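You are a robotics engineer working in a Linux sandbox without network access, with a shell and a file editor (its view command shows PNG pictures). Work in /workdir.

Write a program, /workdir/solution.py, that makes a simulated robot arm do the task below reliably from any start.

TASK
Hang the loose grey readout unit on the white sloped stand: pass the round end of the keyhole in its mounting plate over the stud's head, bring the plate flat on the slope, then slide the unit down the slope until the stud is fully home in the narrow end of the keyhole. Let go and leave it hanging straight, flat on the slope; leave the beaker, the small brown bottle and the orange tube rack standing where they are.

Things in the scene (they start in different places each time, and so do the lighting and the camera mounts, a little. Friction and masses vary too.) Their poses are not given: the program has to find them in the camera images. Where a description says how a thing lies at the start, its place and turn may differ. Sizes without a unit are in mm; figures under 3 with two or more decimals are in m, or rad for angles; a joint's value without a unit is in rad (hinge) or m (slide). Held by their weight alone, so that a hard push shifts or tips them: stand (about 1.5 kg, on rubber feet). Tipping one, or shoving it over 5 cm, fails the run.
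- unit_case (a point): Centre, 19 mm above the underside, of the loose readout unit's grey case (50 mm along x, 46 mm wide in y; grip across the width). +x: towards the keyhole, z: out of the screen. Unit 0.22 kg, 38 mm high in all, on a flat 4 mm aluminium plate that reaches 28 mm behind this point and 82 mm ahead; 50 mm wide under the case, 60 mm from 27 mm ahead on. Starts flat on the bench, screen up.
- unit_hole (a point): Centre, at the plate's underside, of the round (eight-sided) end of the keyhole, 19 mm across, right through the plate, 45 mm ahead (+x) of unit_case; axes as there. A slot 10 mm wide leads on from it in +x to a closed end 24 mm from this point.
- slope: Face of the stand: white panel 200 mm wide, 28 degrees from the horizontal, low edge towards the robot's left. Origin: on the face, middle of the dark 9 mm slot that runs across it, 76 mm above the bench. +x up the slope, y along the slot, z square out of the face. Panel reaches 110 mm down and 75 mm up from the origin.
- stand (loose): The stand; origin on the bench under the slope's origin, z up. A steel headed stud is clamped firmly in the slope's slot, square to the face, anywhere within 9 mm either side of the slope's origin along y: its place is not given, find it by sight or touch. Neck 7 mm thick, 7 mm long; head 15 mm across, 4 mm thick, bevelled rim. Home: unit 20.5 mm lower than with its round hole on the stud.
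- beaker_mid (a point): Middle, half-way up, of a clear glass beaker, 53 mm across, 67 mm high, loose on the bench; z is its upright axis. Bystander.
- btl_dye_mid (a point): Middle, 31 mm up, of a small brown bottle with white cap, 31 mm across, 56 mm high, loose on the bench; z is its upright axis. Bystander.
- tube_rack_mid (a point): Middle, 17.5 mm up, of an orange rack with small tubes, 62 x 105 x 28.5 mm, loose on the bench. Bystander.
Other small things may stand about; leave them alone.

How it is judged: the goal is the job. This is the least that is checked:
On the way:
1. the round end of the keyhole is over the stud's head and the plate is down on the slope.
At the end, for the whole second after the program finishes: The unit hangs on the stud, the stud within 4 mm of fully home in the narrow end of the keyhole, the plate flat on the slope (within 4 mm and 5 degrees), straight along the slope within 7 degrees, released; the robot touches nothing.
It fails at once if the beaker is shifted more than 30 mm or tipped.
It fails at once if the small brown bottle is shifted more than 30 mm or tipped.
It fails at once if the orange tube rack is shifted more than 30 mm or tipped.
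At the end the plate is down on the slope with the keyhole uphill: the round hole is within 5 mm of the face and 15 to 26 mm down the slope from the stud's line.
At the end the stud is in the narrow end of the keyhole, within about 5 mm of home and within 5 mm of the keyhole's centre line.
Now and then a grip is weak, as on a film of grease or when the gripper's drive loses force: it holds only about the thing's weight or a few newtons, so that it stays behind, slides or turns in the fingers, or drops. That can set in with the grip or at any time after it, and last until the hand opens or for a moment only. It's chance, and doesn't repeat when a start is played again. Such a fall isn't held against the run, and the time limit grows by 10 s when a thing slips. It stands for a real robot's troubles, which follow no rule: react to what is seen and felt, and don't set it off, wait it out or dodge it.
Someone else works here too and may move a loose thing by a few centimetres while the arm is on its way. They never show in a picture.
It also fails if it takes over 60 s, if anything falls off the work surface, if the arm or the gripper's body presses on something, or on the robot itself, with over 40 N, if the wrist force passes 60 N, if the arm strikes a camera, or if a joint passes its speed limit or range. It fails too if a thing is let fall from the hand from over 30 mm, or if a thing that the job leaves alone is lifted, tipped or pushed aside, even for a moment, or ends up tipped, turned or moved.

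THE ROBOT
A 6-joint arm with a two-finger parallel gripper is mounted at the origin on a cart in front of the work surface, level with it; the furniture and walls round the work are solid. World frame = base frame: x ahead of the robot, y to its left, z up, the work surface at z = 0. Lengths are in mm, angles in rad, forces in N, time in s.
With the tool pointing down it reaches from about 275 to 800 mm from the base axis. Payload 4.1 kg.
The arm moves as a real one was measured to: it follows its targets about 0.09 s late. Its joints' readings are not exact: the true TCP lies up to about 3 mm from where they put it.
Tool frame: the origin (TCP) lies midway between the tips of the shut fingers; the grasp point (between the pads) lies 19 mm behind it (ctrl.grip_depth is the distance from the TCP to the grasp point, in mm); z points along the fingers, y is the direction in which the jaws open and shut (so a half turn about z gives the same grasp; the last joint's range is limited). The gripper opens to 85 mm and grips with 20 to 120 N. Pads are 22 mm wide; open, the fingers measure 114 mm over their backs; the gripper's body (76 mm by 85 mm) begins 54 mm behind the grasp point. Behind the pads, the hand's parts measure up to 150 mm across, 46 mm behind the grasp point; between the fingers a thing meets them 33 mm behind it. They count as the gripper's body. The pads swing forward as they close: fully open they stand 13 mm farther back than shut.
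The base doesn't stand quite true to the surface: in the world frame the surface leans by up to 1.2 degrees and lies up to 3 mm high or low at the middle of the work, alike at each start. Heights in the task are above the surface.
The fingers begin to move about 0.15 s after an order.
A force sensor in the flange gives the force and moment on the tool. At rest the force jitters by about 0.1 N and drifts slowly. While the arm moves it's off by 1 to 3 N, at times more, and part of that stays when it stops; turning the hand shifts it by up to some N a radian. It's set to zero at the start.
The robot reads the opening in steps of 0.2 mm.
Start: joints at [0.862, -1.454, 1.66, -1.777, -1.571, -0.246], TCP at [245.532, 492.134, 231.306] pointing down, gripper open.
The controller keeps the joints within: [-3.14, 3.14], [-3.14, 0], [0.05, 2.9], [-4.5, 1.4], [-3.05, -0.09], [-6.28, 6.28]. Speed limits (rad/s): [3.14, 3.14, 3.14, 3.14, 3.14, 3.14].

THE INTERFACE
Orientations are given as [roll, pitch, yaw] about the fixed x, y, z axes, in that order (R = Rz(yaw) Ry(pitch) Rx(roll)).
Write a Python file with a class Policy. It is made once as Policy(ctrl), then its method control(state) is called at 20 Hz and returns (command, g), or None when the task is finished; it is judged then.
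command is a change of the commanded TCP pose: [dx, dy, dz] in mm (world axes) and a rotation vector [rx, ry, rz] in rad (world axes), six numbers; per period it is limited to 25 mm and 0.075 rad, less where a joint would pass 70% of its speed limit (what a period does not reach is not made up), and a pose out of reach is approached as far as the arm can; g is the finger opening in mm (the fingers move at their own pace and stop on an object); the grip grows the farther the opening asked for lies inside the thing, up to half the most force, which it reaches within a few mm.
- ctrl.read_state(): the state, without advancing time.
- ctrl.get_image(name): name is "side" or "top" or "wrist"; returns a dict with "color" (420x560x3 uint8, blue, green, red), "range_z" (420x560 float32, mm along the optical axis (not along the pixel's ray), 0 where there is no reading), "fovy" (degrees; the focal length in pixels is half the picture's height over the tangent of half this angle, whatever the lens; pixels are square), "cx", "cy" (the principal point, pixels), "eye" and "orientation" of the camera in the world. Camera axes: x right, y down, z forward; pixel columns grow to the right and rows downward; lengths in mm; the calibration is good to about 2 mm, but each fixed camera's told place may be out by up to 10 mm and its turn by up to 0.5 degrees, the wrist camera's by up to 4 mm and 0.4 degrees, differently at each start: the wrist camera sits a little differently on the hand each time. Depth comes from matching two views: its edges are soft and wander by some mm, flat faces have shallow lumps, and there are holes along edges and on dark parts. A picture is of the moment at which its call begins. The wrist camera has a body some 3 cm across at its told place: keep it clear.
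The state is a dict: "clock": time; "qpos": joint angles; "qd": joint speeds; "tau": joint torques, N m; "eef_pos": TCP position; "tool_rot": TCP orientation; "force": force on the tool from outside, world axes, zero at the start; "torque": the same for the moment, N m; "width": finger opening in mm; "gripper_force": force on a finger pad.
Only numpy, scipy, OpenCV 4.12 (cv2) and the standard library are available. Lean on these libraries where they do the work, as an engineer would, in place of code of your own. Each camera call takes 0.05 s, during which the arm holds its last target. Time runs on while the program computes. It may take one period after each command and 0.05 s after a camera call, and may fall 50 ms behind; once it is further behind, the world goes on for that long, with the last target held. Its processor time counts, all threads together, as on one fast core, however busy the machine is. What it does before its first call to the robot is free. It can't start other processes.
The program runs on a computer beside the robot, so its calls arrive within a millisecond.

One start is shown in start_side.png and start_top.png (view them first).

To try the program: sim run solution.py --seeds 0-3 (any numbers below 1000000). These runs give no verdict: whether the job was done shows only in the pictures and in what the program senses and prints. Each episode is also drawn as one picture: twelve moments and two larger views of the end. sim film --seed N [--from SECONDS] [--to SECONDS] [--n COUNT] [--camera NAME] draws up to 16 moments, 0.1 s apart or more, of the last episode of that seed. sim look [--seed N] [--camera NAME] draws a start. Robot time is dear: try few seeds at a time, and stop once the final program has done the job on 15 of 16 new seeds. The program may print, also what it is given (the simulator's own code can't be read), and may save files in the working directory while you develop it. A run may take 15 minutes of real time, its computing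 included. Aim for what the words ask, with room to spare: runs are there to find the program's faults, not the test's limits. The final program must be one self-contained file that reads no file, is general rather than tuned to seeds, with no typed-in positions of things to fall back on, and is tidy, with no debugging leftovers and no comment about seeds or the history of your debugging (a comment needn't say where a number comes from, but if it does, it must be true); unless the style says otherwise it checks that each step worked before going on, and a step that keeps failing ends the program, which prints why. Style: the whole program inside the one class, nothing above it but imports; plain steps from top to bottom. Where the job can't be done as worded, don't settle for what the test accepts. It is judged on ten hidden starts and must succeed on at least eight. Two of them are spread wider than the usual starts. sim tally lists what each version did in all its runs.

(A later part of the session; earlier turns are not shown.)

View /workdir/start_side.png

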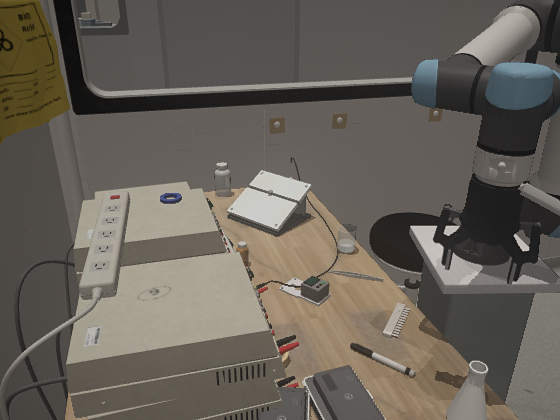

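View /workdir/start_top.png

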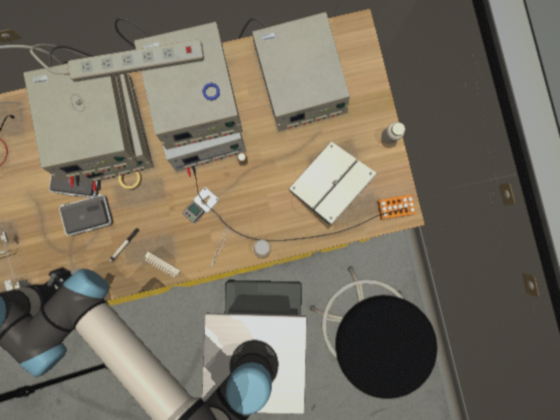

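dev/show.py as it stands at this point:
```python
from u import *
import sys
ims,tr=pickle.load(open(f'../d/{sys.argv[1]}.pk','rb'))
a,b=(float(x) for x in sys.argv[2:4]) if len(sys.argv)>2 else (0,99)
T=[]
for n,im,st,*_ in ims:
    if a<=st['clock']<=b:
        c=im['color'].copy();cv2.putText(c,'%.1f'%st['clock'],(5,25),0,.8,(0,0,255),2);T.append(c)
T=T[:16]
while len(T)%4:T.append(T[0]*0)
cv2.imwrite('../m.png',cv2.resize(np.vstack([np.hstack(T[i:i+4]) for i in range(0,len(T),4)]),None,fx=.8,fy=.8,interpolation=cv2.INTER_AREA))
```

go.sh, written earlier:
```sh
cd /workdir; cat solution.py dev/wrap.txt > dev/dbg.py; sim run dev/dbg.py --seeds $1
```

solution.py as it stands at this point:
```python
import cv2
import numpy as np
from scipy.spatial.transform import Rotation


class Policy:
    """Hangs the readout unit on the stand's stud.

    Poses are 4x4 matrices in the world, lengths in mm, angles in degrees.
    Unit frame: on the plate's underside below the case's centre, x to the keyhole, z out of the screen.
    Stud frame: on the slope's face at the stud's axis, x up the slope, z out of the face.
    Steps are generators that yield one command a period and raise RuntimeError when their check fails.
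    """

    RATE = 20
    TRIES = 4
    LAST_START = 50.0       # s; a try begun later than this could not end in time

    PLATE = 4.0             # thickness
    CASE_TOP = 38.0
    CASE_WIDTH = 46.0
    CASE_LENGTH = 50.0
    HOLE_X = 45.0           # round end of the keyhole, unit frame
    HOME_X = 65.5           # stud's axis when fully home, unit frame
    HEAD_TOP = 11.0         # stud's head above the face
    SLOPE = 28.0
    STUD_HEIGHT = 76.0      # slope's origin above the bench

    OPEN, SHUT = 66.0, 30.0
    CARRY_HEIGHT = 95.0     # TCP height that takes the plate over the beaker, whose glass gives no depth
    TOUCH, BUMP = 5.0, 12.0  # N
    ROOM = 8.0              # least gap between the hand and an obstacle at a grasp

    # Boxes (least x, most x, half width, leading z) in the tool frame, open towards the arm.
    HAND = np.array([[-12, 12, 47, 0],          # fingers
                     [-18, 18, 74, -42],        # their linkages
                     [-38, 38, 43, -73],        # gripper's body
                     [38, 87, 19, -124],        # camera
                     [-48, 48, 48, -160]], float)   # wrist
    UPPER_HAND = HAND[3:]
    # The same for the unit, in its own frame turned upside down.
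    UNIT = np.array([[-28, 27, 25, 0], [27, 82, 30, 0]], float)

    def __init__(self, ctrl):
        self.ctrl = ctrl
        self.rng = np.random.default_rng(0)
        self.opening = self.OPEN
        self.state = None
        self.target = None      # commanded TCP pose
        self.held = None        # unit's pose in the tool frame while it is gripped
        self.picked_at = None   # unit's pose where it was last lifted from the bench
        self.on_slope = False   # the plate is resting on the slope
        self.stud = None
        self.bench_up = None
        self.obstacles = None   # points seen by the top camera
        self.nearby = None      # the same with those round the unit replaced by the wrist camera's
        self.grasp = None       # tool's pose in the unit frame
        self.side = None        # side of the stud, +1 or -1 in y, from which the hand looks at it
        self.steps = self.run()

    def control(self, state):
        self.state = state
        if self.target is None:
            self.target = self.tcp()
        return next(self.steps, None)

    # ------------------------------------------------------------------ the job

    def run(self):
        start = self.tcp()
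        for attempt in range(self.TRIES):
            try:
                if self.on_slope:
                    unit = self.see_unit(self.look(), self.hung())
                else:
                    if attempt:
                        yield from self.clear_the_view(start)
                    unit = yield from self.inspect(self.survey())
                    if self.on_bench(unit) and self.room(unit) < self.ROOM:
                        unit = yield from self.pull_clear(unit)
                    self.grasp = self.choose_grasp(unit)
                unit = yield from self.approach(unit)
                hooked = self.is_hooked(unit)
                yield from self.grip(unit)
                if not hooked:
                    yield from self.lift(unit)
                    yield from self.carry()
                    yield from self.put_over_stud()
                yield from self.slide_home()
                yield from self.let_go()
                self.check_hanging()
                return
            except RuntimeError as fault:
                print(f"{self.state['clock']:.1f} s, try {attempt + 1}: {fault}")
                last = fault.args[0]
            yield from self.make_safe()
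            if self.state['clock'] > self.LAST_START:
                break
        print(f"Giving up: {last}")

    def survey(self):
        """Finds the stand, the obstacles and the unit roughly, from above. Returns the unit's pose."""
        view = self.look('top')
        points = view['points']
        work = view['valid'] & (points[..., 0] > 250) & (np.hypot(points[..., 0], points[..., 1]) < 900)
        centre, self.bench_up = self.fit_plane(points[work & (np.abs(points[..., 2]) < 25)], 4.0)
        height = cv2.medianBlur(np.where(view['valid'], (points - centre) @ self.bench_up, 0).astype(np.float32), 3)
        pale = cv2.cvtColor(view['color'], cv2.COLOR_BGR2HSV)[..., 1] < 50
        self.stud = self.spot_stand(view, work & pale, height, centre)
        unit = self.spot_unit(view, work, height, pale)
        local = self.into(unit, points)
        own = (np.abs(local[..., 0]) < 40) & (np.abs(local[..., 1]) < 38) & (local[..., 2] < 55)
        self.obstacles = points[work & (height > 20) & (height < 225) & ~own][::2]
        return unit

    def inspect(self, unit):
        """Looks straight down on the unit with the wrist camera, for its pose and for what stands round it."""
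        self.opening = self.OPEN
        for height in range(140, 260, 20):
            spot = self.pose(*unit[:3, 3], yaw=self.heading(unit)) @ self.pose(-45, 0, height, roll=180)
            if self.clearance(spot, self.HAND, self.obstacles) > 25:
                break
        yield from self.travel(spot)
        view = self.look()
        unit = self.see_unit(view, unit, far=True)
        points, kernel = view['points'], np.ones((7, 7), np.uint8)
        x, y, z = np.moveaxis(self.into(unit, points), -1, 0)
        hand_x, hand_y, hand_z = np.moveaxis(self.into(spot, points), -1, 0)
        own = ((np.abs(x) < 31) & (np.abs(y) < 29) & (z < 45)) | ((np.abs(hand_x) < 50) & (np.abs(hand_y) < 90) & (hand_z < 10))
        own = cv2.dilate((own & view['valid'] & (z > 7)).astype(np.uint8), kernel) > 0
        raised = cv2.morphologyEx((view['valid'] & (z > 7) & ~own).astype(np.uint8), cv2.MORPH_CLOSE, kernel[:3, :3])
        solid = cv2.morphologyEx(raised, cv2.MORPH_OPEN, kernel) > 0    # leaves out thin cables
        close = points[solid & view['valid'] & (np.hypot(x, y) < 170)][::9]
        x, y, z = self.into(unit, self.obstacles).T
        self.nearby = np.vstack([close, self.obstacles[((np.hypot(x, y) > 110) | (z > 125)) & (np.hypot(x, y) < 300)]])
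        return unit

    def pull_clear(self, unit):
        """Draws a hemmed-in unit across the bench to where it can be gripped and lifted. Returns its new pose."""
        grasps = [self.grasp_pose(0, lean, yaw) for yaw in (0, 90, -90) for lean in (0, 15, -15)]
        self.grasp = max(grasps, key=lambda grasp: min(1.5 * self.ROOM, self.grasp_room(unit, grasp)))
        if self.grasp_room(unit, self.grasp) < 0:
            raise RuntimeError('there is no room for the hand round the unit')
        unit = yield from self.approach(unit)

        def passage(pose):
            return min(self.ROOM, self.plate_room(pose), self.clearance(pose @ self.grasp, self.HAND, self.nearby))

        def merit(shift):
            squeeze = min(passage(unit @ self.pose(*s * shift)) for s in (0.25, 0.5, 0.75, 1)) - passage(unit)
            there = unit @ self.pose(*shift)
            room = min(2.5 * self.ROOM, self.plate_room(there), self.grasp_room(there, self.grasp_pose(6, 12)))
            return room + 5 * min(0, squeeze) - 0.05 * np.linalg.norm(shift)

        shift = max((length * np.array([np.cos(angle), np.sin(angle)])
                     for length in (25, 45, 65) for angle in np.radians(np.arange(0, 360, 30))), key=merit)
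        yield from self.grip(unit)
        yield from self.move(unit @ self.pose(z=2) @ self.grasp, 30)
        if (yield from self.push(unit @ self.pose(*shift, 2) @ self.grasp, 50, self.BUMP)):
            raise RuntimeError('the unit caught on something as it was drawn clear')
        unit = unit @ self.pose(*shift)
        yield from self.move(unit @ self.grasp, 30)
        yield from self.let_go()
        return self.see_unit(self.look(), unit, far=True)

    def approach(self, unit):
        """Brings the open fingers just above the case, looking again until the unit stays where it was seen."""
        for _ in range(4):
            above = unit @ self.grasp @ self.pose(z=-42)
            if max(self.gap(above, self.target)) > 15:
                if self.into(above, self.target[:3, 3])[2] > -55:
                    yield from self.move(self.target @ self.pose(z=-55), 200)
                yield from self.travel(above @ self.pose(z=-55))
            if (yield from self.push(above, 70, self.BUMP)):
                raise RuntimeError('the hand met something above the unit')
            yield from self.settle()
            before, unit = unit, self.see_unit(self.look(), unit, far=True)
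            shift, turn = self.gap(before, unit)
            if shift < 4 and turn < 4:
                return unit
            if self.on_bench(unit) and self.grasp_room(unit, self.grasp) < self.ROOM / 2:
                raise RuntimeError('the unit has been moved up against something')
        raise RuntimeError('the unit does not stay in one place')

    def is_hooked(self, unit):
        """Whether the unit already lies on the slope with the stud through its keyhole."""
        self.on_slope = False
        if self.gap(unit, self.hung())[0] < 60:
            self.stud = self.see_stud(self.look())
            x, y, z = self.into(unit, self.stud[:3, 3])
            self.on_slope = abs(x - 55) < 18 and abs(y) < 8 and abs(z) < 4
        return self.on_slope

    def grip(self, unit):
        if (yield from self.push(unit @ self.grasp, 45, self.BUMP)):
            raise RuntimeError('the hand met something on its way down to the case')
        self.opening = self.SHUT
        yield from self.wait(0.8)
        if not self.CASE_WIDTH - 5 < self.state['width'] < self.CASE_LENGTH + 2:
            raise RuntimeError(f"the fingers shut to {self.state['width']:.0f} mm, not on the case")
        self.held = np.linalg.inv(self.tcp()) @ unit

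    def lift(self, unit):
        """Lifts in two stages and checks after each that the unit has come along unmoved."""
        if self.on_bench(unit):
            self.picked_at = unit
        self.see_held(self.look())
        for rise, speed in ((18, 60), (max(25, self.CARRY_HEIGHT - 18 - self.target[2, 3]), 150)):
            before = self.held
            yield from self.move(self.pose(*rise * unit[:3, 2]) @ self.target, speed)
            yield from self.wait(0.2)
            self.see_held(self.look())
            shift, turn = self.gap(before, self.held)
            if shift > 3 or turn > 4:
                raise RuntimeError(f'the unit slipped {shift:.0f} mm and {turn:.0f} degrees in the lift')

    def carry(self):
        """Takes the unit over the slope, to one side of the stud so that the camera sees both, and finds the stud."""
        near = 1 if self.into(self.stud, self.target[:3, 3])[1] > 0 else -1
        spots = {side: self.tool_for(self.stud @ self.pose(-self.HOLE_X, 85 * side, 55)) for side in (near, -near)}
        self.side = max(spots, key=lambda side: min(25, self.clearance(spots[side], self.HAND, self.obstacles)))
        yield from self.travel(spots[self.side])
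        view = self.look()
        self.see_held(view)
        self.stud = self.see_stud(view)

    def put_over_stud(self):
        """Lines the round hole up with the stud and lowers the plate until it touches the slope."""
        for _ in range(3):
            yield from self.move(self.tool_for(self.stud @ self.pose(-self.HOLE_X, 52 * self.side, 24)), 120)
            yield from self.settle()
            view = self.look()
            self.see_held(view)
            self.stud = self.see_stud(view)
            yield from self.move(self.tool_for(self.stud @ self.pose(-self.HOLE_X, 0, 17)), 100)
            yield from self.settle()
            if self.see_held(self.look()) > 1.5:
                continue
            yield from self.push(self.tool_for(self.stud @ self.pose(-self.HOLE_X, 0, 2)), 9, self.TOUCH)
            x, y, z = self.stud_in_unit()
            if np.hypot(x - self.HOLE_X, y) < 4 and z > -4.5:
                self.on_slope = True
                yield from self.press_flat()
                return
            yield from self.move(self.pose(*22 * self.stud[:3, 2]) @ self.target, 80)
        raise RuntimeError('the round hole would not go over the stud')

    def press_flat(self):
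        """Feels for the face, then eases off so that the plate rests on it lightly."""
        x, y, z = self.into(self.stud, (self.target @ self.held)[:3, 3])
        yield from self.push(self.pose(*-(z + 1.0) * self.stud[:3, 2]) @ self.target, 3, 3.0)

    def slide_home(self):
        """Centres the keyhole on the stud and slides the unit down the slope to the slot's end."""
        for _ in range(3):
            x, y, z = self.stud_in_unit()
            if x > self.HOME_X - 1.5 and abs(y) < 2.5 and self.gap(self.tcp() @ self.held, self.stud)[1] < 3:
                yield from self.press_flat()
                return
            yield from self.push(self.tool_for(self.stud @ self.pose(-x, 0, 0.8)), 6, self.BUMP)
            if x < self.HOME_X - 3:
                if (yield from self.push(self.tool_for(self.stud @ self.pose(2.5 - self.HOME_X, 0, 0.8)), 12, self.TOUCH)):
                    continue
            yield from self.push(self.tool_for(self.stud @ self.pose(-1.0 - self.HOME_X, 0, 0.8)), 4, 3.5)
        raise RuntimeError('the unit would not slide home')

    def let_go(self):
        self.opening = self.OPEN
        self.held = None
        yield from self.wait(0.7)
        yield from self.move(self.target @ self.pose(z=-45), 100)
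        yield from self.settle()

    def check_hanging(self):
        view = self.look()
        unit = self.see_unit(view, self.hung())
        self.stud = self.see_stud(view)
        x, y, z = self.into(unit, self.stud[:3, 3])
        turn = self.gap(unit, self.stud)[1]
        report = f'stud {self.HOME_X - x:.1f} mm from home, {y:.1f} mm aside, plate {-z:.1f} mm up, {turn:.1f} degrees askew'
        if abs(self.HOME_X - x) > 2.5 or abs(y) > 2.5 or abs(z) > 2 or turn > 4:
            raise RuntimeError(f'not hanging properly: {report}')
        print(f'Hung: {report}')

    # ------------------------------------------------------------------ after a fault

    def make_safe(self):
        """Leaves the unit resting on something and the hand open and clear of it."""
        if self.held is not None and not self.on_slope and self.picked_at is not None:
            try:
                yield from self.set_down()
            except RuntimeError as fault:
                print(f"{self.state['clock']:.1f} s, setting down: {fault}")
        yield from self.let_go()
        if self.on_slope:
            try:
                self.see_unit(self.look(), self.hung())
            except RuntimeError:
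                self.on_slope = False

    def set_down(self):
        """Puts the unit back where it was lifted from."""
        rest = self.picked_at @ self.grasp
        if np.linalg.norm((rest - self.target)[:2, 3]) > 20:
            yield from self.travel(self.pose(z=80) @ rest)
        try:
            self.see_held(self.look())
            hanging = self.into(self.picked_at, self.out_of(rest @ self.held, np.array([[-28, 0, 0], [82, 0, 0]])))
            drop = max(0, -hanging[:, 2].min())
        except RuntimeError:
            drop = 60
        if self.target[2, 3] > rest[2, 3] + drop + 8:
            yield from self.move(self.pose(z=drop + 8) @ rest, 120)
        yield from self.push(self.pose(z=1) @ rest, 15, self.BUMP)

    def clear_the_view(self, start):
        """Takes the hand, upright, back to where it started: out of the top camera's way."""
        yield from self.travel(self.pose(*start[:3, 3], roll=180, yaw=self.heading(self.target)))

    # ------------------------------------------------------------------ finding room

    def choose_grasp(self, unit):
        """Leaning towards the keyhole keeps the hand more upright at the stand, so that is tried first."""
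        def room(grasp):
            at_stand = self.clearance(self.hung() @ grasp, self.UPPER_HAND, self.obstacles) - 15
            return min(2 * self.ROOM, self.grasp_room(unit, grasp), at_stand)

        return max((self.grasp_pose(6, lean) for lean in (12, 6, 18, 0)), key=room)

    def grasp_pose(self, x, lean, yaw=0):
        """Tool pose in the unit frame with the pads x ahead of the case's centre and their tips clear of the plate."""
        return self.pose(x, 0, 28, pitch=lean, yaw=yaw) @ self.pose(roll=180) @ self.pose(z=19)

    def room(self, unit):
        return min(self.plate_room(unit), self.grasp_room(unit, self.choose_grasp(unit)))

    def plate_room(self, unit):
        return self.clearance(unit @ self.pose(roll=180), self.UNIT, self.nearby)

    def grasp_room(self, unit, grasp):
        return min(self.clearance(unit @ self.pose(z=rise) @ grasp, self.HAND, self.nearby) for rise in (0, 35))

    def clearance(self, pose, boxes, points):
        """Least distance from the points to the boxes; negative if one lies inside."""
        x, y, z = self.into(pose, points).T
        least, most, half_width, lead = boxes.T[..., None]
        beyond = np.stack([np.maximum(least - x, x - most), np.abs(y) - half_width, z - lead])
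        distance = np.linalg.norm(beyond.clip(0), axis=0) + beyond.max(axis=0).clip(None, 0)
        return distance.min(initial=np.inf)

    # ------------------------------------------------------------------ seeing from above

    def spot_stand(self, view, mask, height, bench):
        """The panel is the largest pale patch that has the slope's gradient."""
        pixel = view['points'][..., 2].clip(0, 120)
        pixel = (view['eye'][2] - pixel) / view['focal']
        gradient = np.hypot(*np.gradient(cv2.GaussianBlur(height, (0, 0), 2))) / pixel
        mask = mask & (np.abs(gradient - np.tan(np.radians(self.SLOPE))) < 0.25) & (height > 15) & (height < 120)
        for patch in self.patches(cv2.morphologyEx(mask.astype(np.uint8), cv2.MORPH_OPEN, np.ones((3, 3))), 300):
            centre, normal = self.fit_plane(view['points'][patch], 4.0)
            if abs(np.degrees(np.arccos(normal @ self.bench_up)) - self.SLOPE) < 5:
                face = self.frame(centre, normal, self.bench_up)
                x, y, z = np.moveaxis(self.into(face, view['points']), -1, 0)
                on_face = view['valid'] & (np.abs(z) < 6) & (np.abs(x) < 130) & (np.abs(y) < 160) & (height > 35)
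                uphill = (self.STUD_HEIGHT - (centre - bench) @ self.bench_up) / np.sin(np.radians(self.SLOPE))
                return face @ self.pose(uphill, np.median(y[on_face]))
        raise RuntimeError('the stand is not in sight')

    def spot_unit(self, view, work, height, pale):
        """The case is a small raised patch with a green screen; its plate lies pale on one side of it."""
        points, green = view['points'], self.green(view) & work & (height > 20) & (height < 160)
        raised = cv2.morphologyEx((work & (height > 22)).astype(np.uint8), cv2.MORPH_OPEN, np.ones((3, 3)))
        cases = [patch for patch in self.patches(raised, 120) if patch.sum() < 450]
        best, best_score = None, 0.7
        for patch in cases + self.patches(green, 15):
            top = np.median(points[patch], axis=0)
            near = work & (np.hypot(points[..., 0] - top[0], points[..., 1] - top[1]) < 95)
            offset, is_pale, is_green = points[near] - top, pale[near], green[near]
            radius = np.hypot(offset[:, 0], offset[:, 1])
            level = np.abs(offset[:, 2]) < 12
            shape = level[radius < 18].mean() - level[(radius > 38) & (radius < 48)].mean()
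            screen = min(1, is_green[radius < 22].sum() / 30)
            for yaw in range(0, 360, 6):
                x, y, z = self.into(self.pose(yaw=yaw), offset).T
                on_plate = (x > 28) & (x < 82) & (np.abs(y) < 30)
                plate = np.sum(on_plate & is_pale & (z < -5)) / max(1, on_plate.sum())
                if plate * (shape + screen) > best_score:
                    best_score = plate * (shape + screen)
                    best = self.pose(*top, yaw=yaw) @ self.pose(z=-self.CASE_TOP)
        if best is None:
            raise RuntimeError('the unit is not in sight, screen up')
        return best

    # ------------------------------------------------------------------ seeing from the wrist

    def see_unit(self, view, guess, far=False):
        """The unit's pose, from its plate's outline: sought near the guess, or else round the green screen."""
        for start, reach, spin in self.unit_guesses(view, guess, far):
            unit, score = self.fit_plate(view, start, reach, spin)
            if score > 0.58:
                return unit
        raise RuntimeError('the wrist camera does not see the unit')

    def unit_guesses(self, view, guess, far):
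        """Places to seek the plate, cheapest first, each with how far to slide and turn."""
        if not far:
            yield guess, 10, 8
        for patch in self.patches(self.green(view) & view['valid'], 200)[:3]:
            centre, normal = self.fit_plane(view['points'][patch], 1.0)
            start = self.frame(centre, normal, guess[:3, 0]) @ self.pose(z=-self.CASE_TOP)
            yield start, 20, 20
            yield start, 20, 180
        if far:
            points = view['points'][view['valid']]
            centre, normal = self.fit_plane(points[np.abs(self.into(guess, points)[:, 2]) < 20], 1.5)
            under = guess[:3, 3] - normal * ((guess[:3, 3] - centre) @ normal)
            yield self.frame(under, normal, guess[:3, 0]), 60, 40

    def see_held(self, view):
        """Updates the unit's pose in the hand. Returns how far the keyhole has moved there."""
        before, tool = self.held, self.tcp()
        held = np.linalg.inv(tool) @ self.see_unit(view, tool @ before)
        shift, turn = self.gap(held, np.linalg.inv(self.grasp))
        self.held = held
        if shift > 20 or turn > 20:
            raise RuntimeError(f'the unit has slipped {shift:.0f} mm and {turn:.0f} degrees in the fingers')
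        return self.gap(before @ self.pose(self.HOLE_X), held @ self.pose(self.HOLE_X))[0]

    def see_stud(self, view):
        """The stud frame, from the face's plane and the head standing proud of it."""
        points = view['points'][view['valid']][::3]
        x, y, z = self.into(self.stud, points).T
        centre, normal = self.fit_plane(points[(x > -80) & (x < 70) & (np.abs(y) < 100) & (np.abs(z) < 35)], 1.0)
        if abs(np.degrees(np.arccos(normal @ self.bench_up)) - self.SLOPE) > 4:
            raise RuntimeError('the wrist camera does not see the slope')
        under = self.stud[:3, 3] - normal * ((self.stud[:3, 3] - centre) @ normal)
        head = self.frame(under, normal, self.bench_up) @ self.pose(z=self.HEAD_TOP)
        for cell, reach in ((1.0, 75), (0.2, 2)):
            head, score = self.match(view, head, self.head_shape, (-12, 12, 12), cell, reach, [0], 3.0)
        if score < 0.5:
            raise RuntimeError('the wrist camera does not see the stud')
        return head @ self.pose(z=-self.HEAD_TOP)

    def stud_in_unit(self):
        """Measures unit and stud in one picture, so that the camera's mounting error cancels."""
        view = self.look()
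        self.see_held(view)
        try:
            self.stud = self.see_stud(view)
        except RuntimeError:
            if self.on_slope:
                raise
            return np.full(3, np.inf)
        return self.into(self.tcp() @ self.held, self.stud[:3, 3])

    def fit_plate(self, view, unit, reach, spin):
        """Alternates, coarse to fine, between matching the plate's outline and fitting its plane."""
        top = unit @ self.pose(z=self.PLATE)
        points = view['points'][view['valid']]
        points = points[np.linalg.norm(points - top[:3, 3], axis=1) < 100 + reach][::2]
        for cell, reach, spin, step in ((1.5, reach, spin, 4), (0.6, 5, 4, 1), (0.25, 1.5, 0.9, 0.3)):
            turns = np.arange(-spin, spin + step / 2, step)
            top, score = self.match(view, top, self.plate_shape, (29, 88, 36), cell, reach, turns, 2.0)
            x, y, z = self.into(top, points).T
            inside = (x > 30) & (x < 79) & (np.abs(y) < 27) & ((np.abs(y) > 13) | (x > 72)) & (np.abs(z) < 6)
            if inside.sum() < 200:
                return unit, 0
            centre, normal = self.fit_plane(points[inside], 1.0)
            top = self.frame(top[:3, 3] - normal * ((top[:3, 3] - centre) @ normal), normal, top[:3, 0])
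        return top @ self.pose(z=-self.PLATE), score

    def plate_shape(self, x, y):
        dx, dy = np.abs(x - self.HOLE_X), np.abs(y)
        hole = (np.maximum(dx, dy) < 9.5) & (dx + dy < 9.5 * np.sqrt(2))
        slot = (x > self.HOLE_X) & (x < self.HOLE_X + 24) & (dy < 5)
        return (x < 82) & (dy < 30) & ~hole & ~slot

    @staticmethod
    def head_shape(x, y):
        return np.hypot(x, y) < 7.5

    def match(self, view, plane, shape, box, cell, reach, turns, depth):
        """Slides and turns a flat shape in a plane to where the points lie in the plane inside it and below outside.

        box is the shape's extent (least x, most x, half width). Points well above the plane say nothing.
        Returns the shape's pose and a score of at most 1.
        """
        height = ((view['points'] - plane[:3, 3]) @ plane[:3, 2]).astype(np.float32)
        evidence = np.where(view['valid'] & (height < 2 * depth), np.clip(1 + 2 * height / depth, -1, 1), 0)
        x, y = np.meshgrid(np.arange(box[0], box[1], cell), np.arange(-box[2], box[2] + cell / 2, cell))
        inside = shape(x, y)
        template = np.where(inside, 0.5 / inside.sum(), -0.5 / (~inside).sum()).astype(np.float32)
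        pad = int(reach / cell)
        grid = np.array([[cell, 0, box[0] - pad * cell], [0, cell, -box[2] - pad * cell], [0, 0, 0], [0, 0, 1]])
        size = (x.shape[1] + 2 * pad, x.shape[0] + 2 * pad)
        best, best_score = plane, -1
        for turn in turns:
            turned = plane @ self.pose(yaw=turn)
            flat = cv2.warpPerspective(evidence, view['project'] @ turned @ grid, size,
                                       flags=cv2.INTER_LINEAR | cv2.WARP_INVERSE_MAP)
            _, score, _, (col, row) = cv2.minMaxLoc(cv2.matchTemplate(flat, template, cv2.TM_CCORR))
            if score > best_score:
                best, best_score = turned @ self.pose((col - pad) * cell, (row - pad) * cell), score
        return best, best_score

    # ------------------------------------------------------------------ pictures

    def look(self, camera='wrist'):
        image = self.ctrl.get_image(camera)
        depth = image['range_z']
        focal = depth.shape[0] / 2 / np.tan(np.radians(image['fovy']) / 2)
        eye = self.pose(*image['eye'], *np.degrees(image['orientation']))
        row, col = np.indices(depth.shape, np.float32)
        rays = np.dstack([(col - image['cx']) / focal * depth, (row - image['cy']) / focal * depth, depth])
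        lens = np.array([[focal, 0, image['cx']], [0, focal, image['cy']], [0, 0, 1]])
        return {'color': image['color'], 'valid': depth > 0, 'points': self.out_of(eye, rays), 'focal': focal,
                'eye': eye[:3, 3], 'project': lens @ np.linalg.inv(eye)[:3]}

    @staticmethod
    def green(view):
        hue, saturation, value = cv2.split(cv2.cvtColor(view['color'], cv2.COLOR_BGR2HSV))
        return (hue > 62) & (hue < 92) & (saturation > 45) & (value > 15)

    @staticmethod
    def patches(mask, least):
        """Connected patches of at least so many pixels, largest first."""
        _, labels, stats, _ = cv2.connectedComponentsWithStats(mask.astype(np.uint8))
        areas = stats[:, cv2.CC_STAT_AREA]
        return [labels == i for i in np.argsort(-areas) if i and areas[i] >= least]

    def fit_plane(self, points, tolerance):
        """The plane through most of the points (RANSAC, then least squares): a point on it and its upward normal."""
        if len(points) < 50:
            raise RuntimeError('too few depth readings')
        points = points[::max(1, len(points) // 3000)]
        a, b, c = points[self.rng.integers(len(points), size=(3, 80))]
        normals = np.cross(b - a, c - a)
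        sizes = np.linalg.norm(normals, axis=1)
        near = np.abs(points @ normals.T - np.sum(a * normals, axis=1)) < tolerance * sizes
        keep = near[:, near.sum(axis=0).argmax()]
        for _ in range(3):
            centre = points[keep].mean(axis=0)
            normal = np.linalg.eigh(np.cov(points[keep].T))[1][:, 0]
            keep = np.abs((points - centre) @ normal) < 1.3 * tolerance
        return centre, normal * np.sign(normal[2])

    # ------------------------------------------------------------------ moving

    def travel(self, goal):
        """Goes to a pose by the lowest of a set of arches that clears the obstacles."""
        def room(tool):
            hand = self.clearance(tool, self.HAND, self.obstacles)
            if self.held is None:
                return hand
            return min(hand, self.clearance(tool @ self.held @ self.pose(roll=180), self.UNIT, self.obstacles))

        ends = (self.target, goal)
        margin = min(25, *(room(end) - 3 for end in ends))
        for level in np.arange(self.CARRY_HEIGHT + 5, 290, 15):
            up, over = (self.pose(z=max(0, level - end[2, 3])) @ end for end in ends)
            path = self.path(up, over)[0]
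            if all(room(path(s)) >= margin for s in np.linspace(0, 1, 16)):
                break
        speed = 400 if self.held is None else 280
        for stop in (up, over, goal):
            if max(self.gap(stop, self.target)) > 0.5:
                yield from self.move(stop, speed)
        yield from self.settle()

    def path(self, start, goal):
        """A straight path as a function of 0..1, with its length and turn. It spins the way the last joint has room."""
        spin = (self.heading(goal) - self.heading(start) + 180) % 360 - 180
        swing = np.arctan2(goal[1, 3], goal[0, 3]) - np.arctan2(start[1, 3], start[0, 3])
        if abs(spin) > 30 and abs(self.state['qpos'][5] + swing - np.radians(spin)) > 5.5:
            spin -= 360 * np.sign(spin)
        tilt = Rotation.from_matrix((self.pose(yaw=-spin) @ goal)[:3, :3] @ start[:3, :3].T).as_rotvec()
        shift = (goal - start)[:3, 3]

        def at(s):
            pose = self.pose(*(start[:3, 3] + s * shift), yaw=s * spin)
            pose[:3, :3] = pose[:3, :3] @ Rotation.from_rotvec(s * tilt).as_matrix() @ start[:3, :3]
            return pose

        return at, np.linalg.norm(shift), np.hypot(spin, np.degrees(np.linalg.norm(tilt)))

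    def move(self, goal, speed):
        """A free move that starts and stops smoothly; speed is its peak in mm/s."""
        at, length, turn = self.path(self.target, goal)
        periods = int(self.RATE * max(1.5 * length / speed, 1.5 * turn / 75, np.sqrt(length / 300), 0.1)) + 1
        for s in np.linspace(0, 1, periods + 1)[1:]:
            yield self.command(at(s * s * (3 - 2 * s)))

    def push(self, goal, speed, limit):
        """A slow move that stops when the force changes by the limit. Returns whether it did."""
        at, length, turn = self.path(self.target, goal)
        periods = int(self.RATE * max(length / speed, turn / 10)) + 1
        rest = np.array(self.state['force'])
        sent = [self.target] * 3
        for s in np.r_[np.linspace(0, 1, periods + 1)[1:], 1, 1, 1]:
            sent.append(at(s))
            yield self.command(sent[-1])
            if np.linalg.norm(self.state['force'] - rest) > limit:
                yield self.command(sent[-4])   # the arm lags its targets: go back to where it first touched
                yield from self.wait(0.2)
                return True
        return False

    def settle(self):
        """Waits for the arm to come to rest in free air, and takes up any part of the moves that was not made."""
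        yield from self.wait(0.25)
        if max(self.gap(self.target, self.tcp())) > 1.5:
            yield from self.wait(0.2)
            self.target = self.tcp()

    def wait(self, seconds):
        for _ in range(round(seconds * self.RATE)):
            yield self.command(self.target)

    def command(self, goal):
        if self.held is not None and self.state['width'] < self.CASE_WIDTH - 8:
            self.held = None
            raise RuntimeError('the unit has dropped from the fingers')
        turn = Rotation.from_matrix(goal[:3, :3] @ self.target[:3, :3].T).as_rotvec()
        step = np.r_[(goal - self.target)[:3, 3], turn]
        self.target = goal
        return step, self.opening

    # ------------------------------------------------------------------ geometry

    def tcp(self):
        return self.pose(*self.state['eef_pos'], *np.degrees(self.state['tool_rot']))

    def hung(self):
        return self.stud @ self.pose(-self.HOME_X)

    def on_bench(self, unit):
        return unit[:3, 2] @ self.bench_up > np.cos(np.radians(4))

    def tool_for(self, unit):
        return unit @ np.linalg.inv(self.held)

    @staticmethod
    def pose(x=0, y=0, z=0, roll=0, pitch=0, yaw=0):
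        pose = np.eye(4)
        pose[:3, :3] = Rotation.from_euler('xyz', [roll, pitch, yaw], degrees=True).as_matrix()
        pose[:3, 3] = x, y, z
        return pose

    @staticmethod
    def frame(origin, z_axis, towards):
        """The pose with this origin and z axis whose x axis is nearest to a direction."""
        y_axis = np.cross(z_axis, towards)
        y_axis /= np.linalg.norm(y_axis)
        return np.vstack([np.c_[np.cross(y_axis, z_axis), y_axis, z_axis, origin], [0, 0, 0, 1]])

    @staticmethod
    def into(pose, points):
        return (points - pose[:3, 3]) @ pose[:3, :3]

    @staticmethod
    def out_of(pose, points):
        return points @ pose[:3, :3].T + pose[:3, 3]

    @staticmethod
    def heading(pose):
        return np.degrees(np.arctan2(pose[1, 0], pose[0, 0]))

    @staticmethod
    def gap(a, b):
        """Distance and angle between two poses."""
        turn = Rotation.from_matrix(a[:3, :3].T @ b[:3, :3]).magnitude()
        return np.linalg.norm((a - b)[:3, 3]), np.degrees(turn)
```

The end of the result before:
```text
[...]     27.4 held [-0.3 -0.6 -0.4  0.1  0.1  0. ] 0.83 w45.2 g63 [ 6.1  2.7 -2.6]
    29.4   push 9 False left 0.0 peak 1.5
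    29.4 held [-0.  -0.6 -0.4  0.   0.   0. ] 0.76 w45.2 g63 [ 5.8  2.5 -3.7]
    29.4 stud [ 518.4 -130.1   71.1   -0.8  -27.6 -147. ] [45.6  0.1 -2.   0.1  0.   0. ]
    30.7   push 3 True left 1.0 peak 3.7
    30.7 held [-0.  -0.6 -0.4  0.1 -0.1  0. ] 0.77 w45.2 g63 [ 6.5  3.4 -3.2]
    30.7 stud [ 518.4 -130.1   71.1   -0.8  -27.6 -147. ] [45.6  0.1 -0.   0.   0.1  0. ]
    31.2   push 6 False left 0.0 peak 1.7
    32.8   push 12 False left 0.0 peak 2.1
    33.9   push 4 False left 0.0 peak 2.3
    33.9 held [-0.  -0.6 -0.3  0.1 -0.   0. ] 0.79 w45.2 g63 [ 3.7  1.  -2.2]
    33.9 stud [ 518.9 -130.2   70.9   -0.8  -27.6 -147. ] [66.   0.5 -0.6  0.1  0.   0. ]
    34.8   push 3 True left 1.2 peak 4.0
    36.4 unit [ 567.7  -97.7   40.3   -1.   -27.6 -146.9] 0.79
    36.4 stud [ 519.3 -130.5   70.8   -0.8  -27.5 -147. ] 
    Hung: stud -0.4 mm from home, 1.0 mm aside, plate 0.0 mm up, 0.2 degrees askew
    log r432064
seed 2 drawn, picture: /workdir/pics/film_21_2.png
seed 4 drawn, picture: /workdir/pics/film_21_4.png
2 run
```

```bash
cd /workdir; sed -i 's/min(1.5 \* self.ROOM, self.grasp_room/min(self.ROOM, self.grasp_room/' solution.py; bash dev/go.sh 10-19 > o.txt; grep -E "^seed.*(ran|stop)|peaks|try|Hung|Giv|low|setting|log|rror|room plate" o.txt; cd dev; python3 show.py r432064 0 22
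```

View /workdir/m.png

```text
seed 10: ran (26.57 s, 2.88 s of it while the program computed)
  peaks (forces smoothed over 0.04 s; joint_speed as a share of its limit): {'wrist_N': 6.51, 'joint_speed': 0.52}
    6.0   room plate 38 [28, 28, 27, 28] 9987
    13.8   low plate score 0.00 (10, 8)
    Hung: stud -0.1 mm from home, 0.4 mm aside, plate -0.0 mm up, 0.4 degrees askew
    log r420748
seed 11: ran (26.7 s, 2.5 s of it while the program computed)
  peaks (forces smoothed over 0.04 s; joint_speed as a share of its limit): {'wrist_N': 8.47, 'joint_speed': 0.39}
    4.1   room plate 24 [15, 17, 8, 20] 5306
    Hung: stud -0.6 mm from home, -0.7 mm aside, plate 0.0 mm up, 0.3 degrees askew
    log r406488
seed 12: ran (52.83 s, 5.43 s of it while the program computed)
  peaks (forces smoothed over 0.04 s; joint_speed as a share of its limit): {'wrist_N': 12.05, 'joint_speed': 0.61}
    3.0   low plate score 0.00 (20, 20)
    3.0   low plate score 0.00 (20, 180)
    3.0   room plate 37 [15, 12, 18, 8] 13102
    9.1   low plate score 0.00 (10, 8)
    9.1 s, try 1: the unit slipped 18 mm and 0 degrees in the lift
    17.4   low plate score 0.00 (20, 20)
    17.4   low plate score 0.00 (20, 180)
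    17.4   room plate 36 [15, 11, 18, 8] 13013
    23.1 s, try 2: the unit slipped 4 mm and 1 degrees in the lift
    30.9   low plate score 0.00 (20, 20)
    30.9   low plate score 0.00 (20, 180)
    30.9   room plate 35 [14, 11, 18, 8] 12691
    Hung: stud -0.4 mm from home, 0.1 mm aside, plate -0.0 mm up, 0.3 degrees askew
    log r410312
seed 13: ran (27.92 s, 3.38 s of it while the program computed)
  peaks (forces smoothed over 0.04 s; joint_speed as a share of its limit): {'wrist_N': 8.6, 'joint_speed': 0.4}; upsets: ['unit was moved 32 mm at 2.5 s']
    3.5   room plate 37 [31, 32, 30, 33] 6229
    Hung: stud -0.4 mm from home, 0.1 mm aside, plate 0.1 mm up, 0.3 degrees askew
    log r431479
seed 14: ran (26.2 s, 2.75 s of it while the program computed)
  peaks (forces smoothed over 0.04 s; joint_speed as a share of its limit): {'wrist_N': 10.31, 'joint_speed': 0.39}
    3.0   room plate 96 [114, 116, 106, 118] 2869
    Hung: stud -0.5 mm from home, -0.4 mm aside, plate 0.0 mm up, 0.1 degrees askew
    log r406912
seed 15: ran (25.45 s, 2.0 s of it while the program computed)
  peaks (forces smoothed over 0.04 s; joint_speed as a share of its limit): {'wrist_N': 8.27, 'joint_speed': 0.32}
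    3.1   room plate 47 [44, 45, 43, 46] 2971
    Hung: stud -0.3 mm from home, 0.7 mm aside, plate 0.0 mm up, 0.7 degrees askew
    log r413457
seed 16: ran (24.02 s, 2.07 s of it while the program computed)
  peaks (forces smoothed over 0.04 s; joint_speed as a share of its limit): {'wrist_N': 5.59, 'joint_speed': 0.62}; upsets: ['unit was moved 20 mm at 0.9 s']
    2.0   room plate 37 [49, 46, 51, 44] 7528
    Hung: stud 0.0 mm from home, 0.7 mm aside, plate 0.0 mm up, 0.1 degrees askew
    log r402354
seed 17: ran (25.63 s, 2.53 s of it while the program computed)
  peaks (forces smoothed over 0.04 s; joint_speed as a share of its limit): {'wrist_N': 6.54, 'joint_speed': 0.32}
    3.6   room plate 17 [21, 21, 21, 21] 11879
    Hung: stud -0.4 mm from home, -0.0 mm aside, plate 0.0 mm up, 0.8 degrees askew
    log r426111
seed 18: ran (39.44 s, 3.09 s of it while the program computed)
  peaks (forces smoothed over 0.04 s; joint_speed as a share of its limit): {'wrist_N': 6.54, 'joint_speed': 0.61}; upsets: ['unit was moved 35 mm at 2.8 s']
    3.3   room plate 38 [54, 55, 52, 49] 7810
    8.4   low plate score -0.00 (10, 8)
    8.4 s, try 1: the unit slipped 18 mm and 0 degrees in the lift
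    18.4   room plate 37 [54, 55, 52, 49] 8813
    Hung: stud -0.4 mm from home, 0.1 mm aside, plate 0.0 mm up, 0.2 degrees askew
    log r403425
seed 19: ran (24.67 s, 1.77 s of it while the program computed)
  peaks (forces smoothed over 0.04 s; joint_speed as a share of its limit): {'wrist_N': 8.01, 'joint_speed': 0.54}
    1.8   room plate 36 [51, 50, 51, 49] 3568
    Hung: stud -0.4 mm from home, -0.1 mm aside, plate 0.0 mm up, 0.3 degrees askew
    log r414834
```

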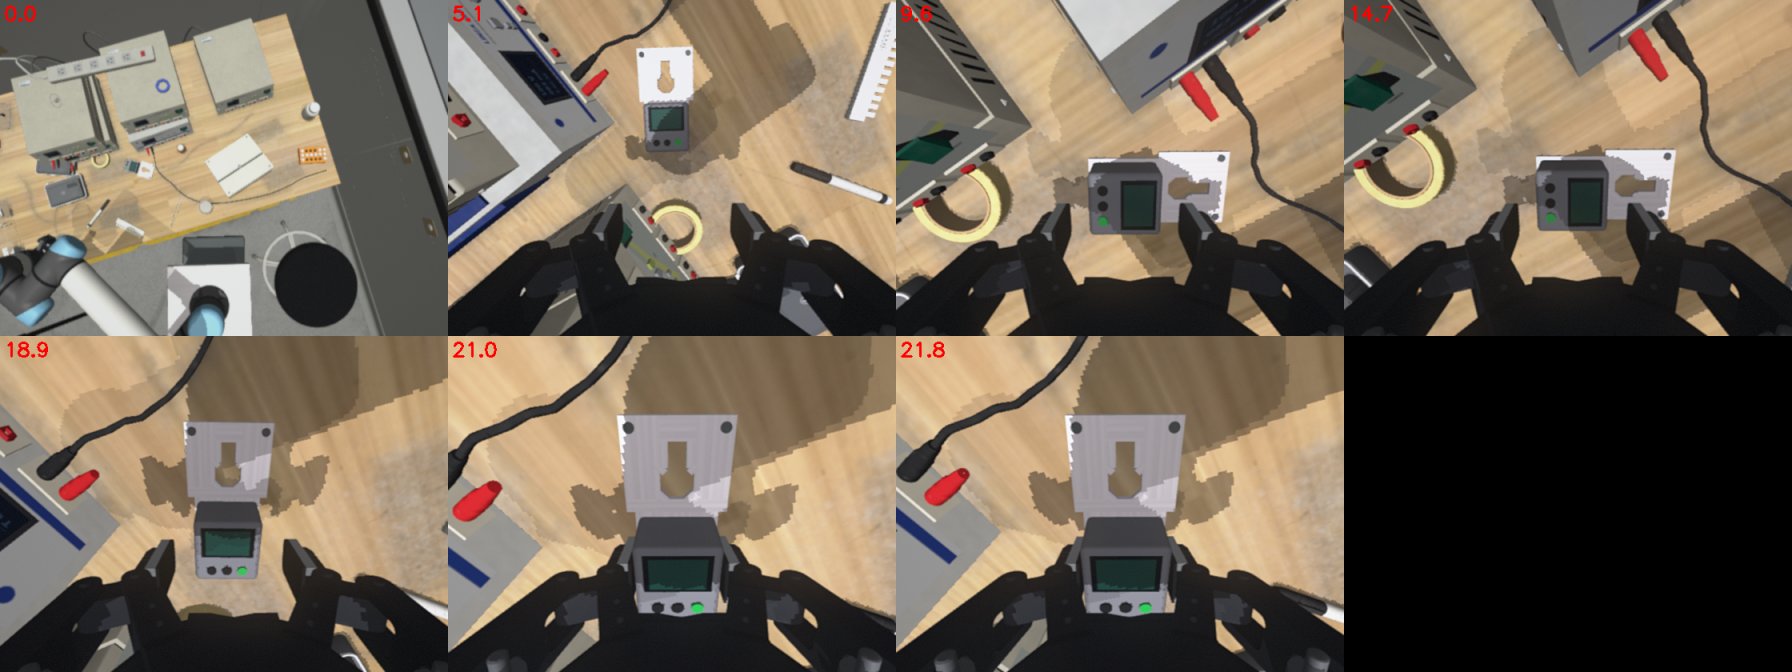

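```bash
cd /workdir; grep -A24 "^seed 10:" o.txt; grep -A56 "^seed 12:" o.txt;  grep -A22 "^seed 18:" o.txt
```

```text
seed 10: ran (26.57 s, 2.88 s of it while the program computed)
  peaks (forces smoothed over 0.04 s; joint_speed as a share of its limit): {'wrist_N': 6.51, 'joint_speed': 0.52}
  printed:
    6.0 unit [ 529.4  158.4   -0.    -0.3    0.6 -123.4] 0.75
    6.0   room plate 38 [28, 28, 27, 28] 9987
    6.0   grasp [  2.   -0.    9.4 180.   12.    0. ] room 28
    7.8   push 70 False left 0.0 peak 1.5
    8.1 unit [ 528.5  158.3    0.1   -0.1    0.5 -123.4] 0.76
    9.4   push 45 False left 0.0 peak 1.8
    10.2 held [-0.2  2.  -0.8  0.  -0.2 -0.7] 0.81 w45.1 g63 [ 3.7 -0.9  3.5]
    11.2 held [-0.2  1.  -0.7  0.  -0.   0. ] 0.82 w45.1 g62 [ 2.6 -0.4 -2.1]
    12.2 held [-0.4  1.5 -0.9  0.1 -0.1  0.1] 0.79 w45.1 g62 [ 3.2 -0.9 -2.1]
    13.8   low plate score 0.00 (10, 8)
    13.8 held [-2.2  1.5 -6.8  0.2  4.2 -0.2] 0.80 w44.7 g68 [ 2.1 -1.7 -2.3]
    13.8 stud [ 578.5 -106.5   72.9   -1.1  -27.7 -147.6] [ 46.6  89.5 -43.2   0.9  -5.    2.6]
    14.9 held [-1.9  1.6 -6.7  0.2  4.3  0.4] 0.80 w44.7 g68 [ 1.6 -1.  -2.5]
    14.9 stud [ 578.1 -107.7   72.7   -1.1  -27.7 -147.6] [ 46.2  52.3 -24.4   0.   -0.1  -0.6]
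    16.2 held [-1.9  1.5 -6.8  0.2  4.3  0. ] 0.82 w44.7 g68 [ 1.8 -1.9 -2.3]
    18.2   push 9 False left 0.0 peak 0.9
    18.2 held [-1.7  1.3 -6.9  0.2  4.2  0.3] 0.76 w44.7 g68 [ 1.7 -2.1 -2.5]
    18.2 stud [ 578.6 -108.5   72.2   -1.1  -27.7 -147.5] [44.6  1.  -2.2  0.1  0.1 -0.3]
    19.6   push 3 True left 1.0 peak 3.2
    19.6 held [-1.6  1.5 -6.7  0.2  4.3  0.2] 0.77 w44.7 g69 [ 1.8 -1.9 -1.8]
    19.6 stud [ 578.5 -108.1   72.1   -1.1  -27.7 -147.5] [44.4  0.5 -0.   0.1 -0.  -0.1]
    20.0   push 6 False left 0.0 peak 1.0
seed 12: ran (52.83 s, 5.43 s of it while the program computed)
  peaks (forces smoothed over 0.04 s; joint_speed as a share of its limit): {'wrist_N': 12.05, 'joint_speed': 0.61}
  printed:
    3.0   low plate score 0.00 (20, 20)
    3.0   low plate score 0.00 (20, 180)
    3.0 unit [536.5 310.6   5.   -0.2  -0.4 142.7] 0.78
    3.0   room plate 37 [15, 12, 18, 8] 13102
    3.0   grasp [  0.1  -0.    9.9 180.   18.    0. ] room 18
    5.7   push 70 False left 0.0 peak 1.8
    6.0 unit [535.6 311.9   4.1  -0.1  -0.5 142.4] 0.83
    7.4   push 45 False left 0.0 peak 1.8
    8.2 held [ 0.1 -0.6 -0.4 -0.  -0.1 -0.3] 0.84 w45.9 g6 [ 0.1 -1.3  1.7]
    9.1   low plate score 0.00 (10, 8)
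    9.1 held [ -0.1  -0.5 -18.3  -0.1  -0.2  -0.3] 0.84 w45.7 g6 [ 0.9 -0.1  0.2]
    9.1 s, try 1: the unit slipped 18 mm and 0 degrees in the lift
    9.1 held [ -0.1  -0.5 -18.2  -0.   -0.1  -0.3] 0.84 w45.7 g6 [ 0.9 -0.1  0.2]
    10.7   push 15 False left 0.0 peak 1.8
    17.4   low plate score 0.00 (20, 20)
    17.4   low plate score 0.00 (20, 180)
    17.4 unit [536.6 310.6   5.   -0.5  -0.4 142. ] 0.78
    17.4   room plate 36 [15, 11, 18, 8] 13013
    17.4   grasp [  0.1  -0.    9.9 180.   18.    0. ] room 18
    19.9   push 70 False left 0.0 peak 1.7
    20.1 unit [535.8 311.7   3.8  -0.1  -0.8 141.7] 0.82
    21.4   push 45 False left 0.0 peak 1.1
    22.2 held [ 0.1 -0.6 -0.3 -0.   0.2  0.3] 0.85 w45.1 g64 [-0.2 -0.1  3.4]
    23.1 held [-2.7 -0.5 -3.2  0.2  1.2 -0.3] 0.72 w44.7 g68 [-0.1 -0.9 -2.4]
    23.1 s, try 2: the unit slipped 4 mm and 1 degrees in the lift
    23.1 held [-0.2 -0.7 -3.2  0.2  1.3  0. ] 0.83 w44.7 g68 [-0.1 -0.9 -2.4]
    24.4   push 15 True left 3.0 peak 15.5
    30.9   low plate score 0.00 (20, 20)
    30.9   low plate score 0.00 (20, 180)
    30.9 unit [536.2 310.7   5.   -0.6  -0.4 141. ] 0.77
    30.9   room plate 35 [14, 11, 18, 8] 12691
    30.9   grasp [  0.1  -0.    9.9 180.   18.    0. ] room 18
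    33.2   push 70 False left 0.0 peak 2.1
    33.4 unit [535.9 312.3   3.8  -0.1  -0.8 141.4] 0.83
    34.8   push 45 False left 0.0 peak 1.3
    35.6 held [-0.  -0.7 -0.3 -0.1  0.1 -0. ] 0.85 w45.1 g64 [ 0.6 -0.9  3.4]
    36.4 held [-0.1 -0.5 -0.2 -0.1  0.2 -0.3] 0.83 w45.1 g64 [ 0.3  0.1 -2.2]
    37.3 held [-0.1 -1.  -0.3 -0.1  0.2 -0. ] 0.81 w45.1 g64 [ 0.7 -1.3 -2.5]
    39.5 held [-0.1 -0.7 -0.2 -0.1  0.2 -0.3] 0.81 w45.1 g64 [ 1.3 -0.1 -2.3]
    39.5 stud [ 495.5  -99.5   77.5   -0.8  -27.6 -151.1] [ 48.8  89.2 -51.5   0.8  -1.6   1.8]
    40.4 held [-0.1 -0.8 -0.3 -0.1  0.2  0.1] 0.82 w45.1 g64 [ 0.8  0.2 -2.8]
    40.4 stud [ 494.7 -100.1   77.8   -0.8  -27.7 -151.1] [ 46.3  52.1 -24.    0.1   0.1  -0.4]
    41.7 held [-0.1 -0.6 -0.2 -0.1  0.2 -0.2] 0.83 w45.1 g64 [ 0.3  0.4 -2.9]
    43.8   push 9 False left 0.0 peak 1.8
    43.8 held [-0.1 -0.3 -0.2 -0.1  0.2 -0.2] 0.77 w45.1 g64 [ 1.7  0.  -2.3]
    43.8 stud [ 495.1 -100.8   77.4   -0.8  -27.7 -151.1] [44.8  0.7 -2.1  0.1 -0.1 -0. ]
    45.2   push 3 True left 1.0 peak 3.4
    45.2 held [-0.1 -0.8 -0.4 -0.1 -0.   0.1] 0.78 w45.1 g64 [ 2.5  0.8 -1.4]
    45.2 stud [ 495.  -100.6   77.4   -0.8  -27.6 -151. ] [44.9  0.7  0.   0.   0.2 -0.3]
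    45.8   push 6 False left 0.0 peak 2.2
    47.5   push 12 False left 0.0 peak 1.9
    48.6   push 4 False left 0.0 peak 2.3
    48.6 held [-0.1 -0.8 -0.3 -0.2  0.1  0.1] 0.80 w45.1 g64 [-1.3 -0.9 -1. ]
    48.6 stud [ 495.1 -100.8   77.4   -0.8  -27.7 -151.2] [66.3  0.3 -0.4  0.1 -0.2 -0.1]
seed 18: ran (39.44 s, 3.09 s of it while the program computed)
  peaks (forces smoothed over 0.04 s; joint_speed as a share of its limit): {'wrist_N': 6.54, 'joint_speed': 0.61}; upsets: ['unit was moved 35 mm at 2.8 s']
  printed:
    3.3 unit [519.9 243.4   3.7  -0.7  -0.4 155. ] 0.80
    3.3   room plate 38 [54, 55, 52, 49] 7810
    3.3   grasp [  2.   -0.    9.4 180.   12.    0. ] room 54
    5.2   push 70 False left 0.0 peak 1.8
    5.4 unit [519.1 244.5   4.3  -0.5  -0.3 155. ] 0.83
    6.8   push 45 False left 0.0 peak 1.6
    7.6 held [ 0.  -1.4 -0.2 -0.  -0.1 -0.3] 0.84 w45.7 g21 [ 1.4 -3.3  2.3]
    8.4   low plate score -0.00 (10, 8)
    8.4 held [  0.   -1.7 -17.9  -0.1   0.    0. ] 0.84 w45.2 g21 [ 2.  -2.7 -1. ]
    8.4 s, try 1: the unit slipped 18 mm and 0 degrees in the lift
    8.4 held [  0.   -1.7 -18.1   0.   -0.2   0. ] 0.83 w45.2 g21 [ 2.  -2.7 -1. ]
    10.4   push 15 False left 0.0 peak 5.0
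    18.4 unit [519.8 244.7   3.6  -0.5  -0.4 154.4] 0.79
    18.4   room plate 37 [54, 55, 52, 49] 8813
    18.4   grasp [  2.   -0.    9.4 180.   12.    0. ] room 54
    20.3   push 70 False left 0.0 peak 1.2
    20.5 unit [519.4 245.6   4.2  -0.4  -0.4 154.4] 0.83
    21.9   push 45 False left 0.0 peak 1.3
    22.7 held [-0.1 -1.5 -0.4 -0.  -0.1  0.3] 0.84 w44.9 g64 [ 1.8 -2.8  3.4]
    23.5 held [-0.1 -1.5 -0.5 -0.  -0.   0.3] 0.83 w44.9 g63 [ 0.7 -3.  -2.5]
```

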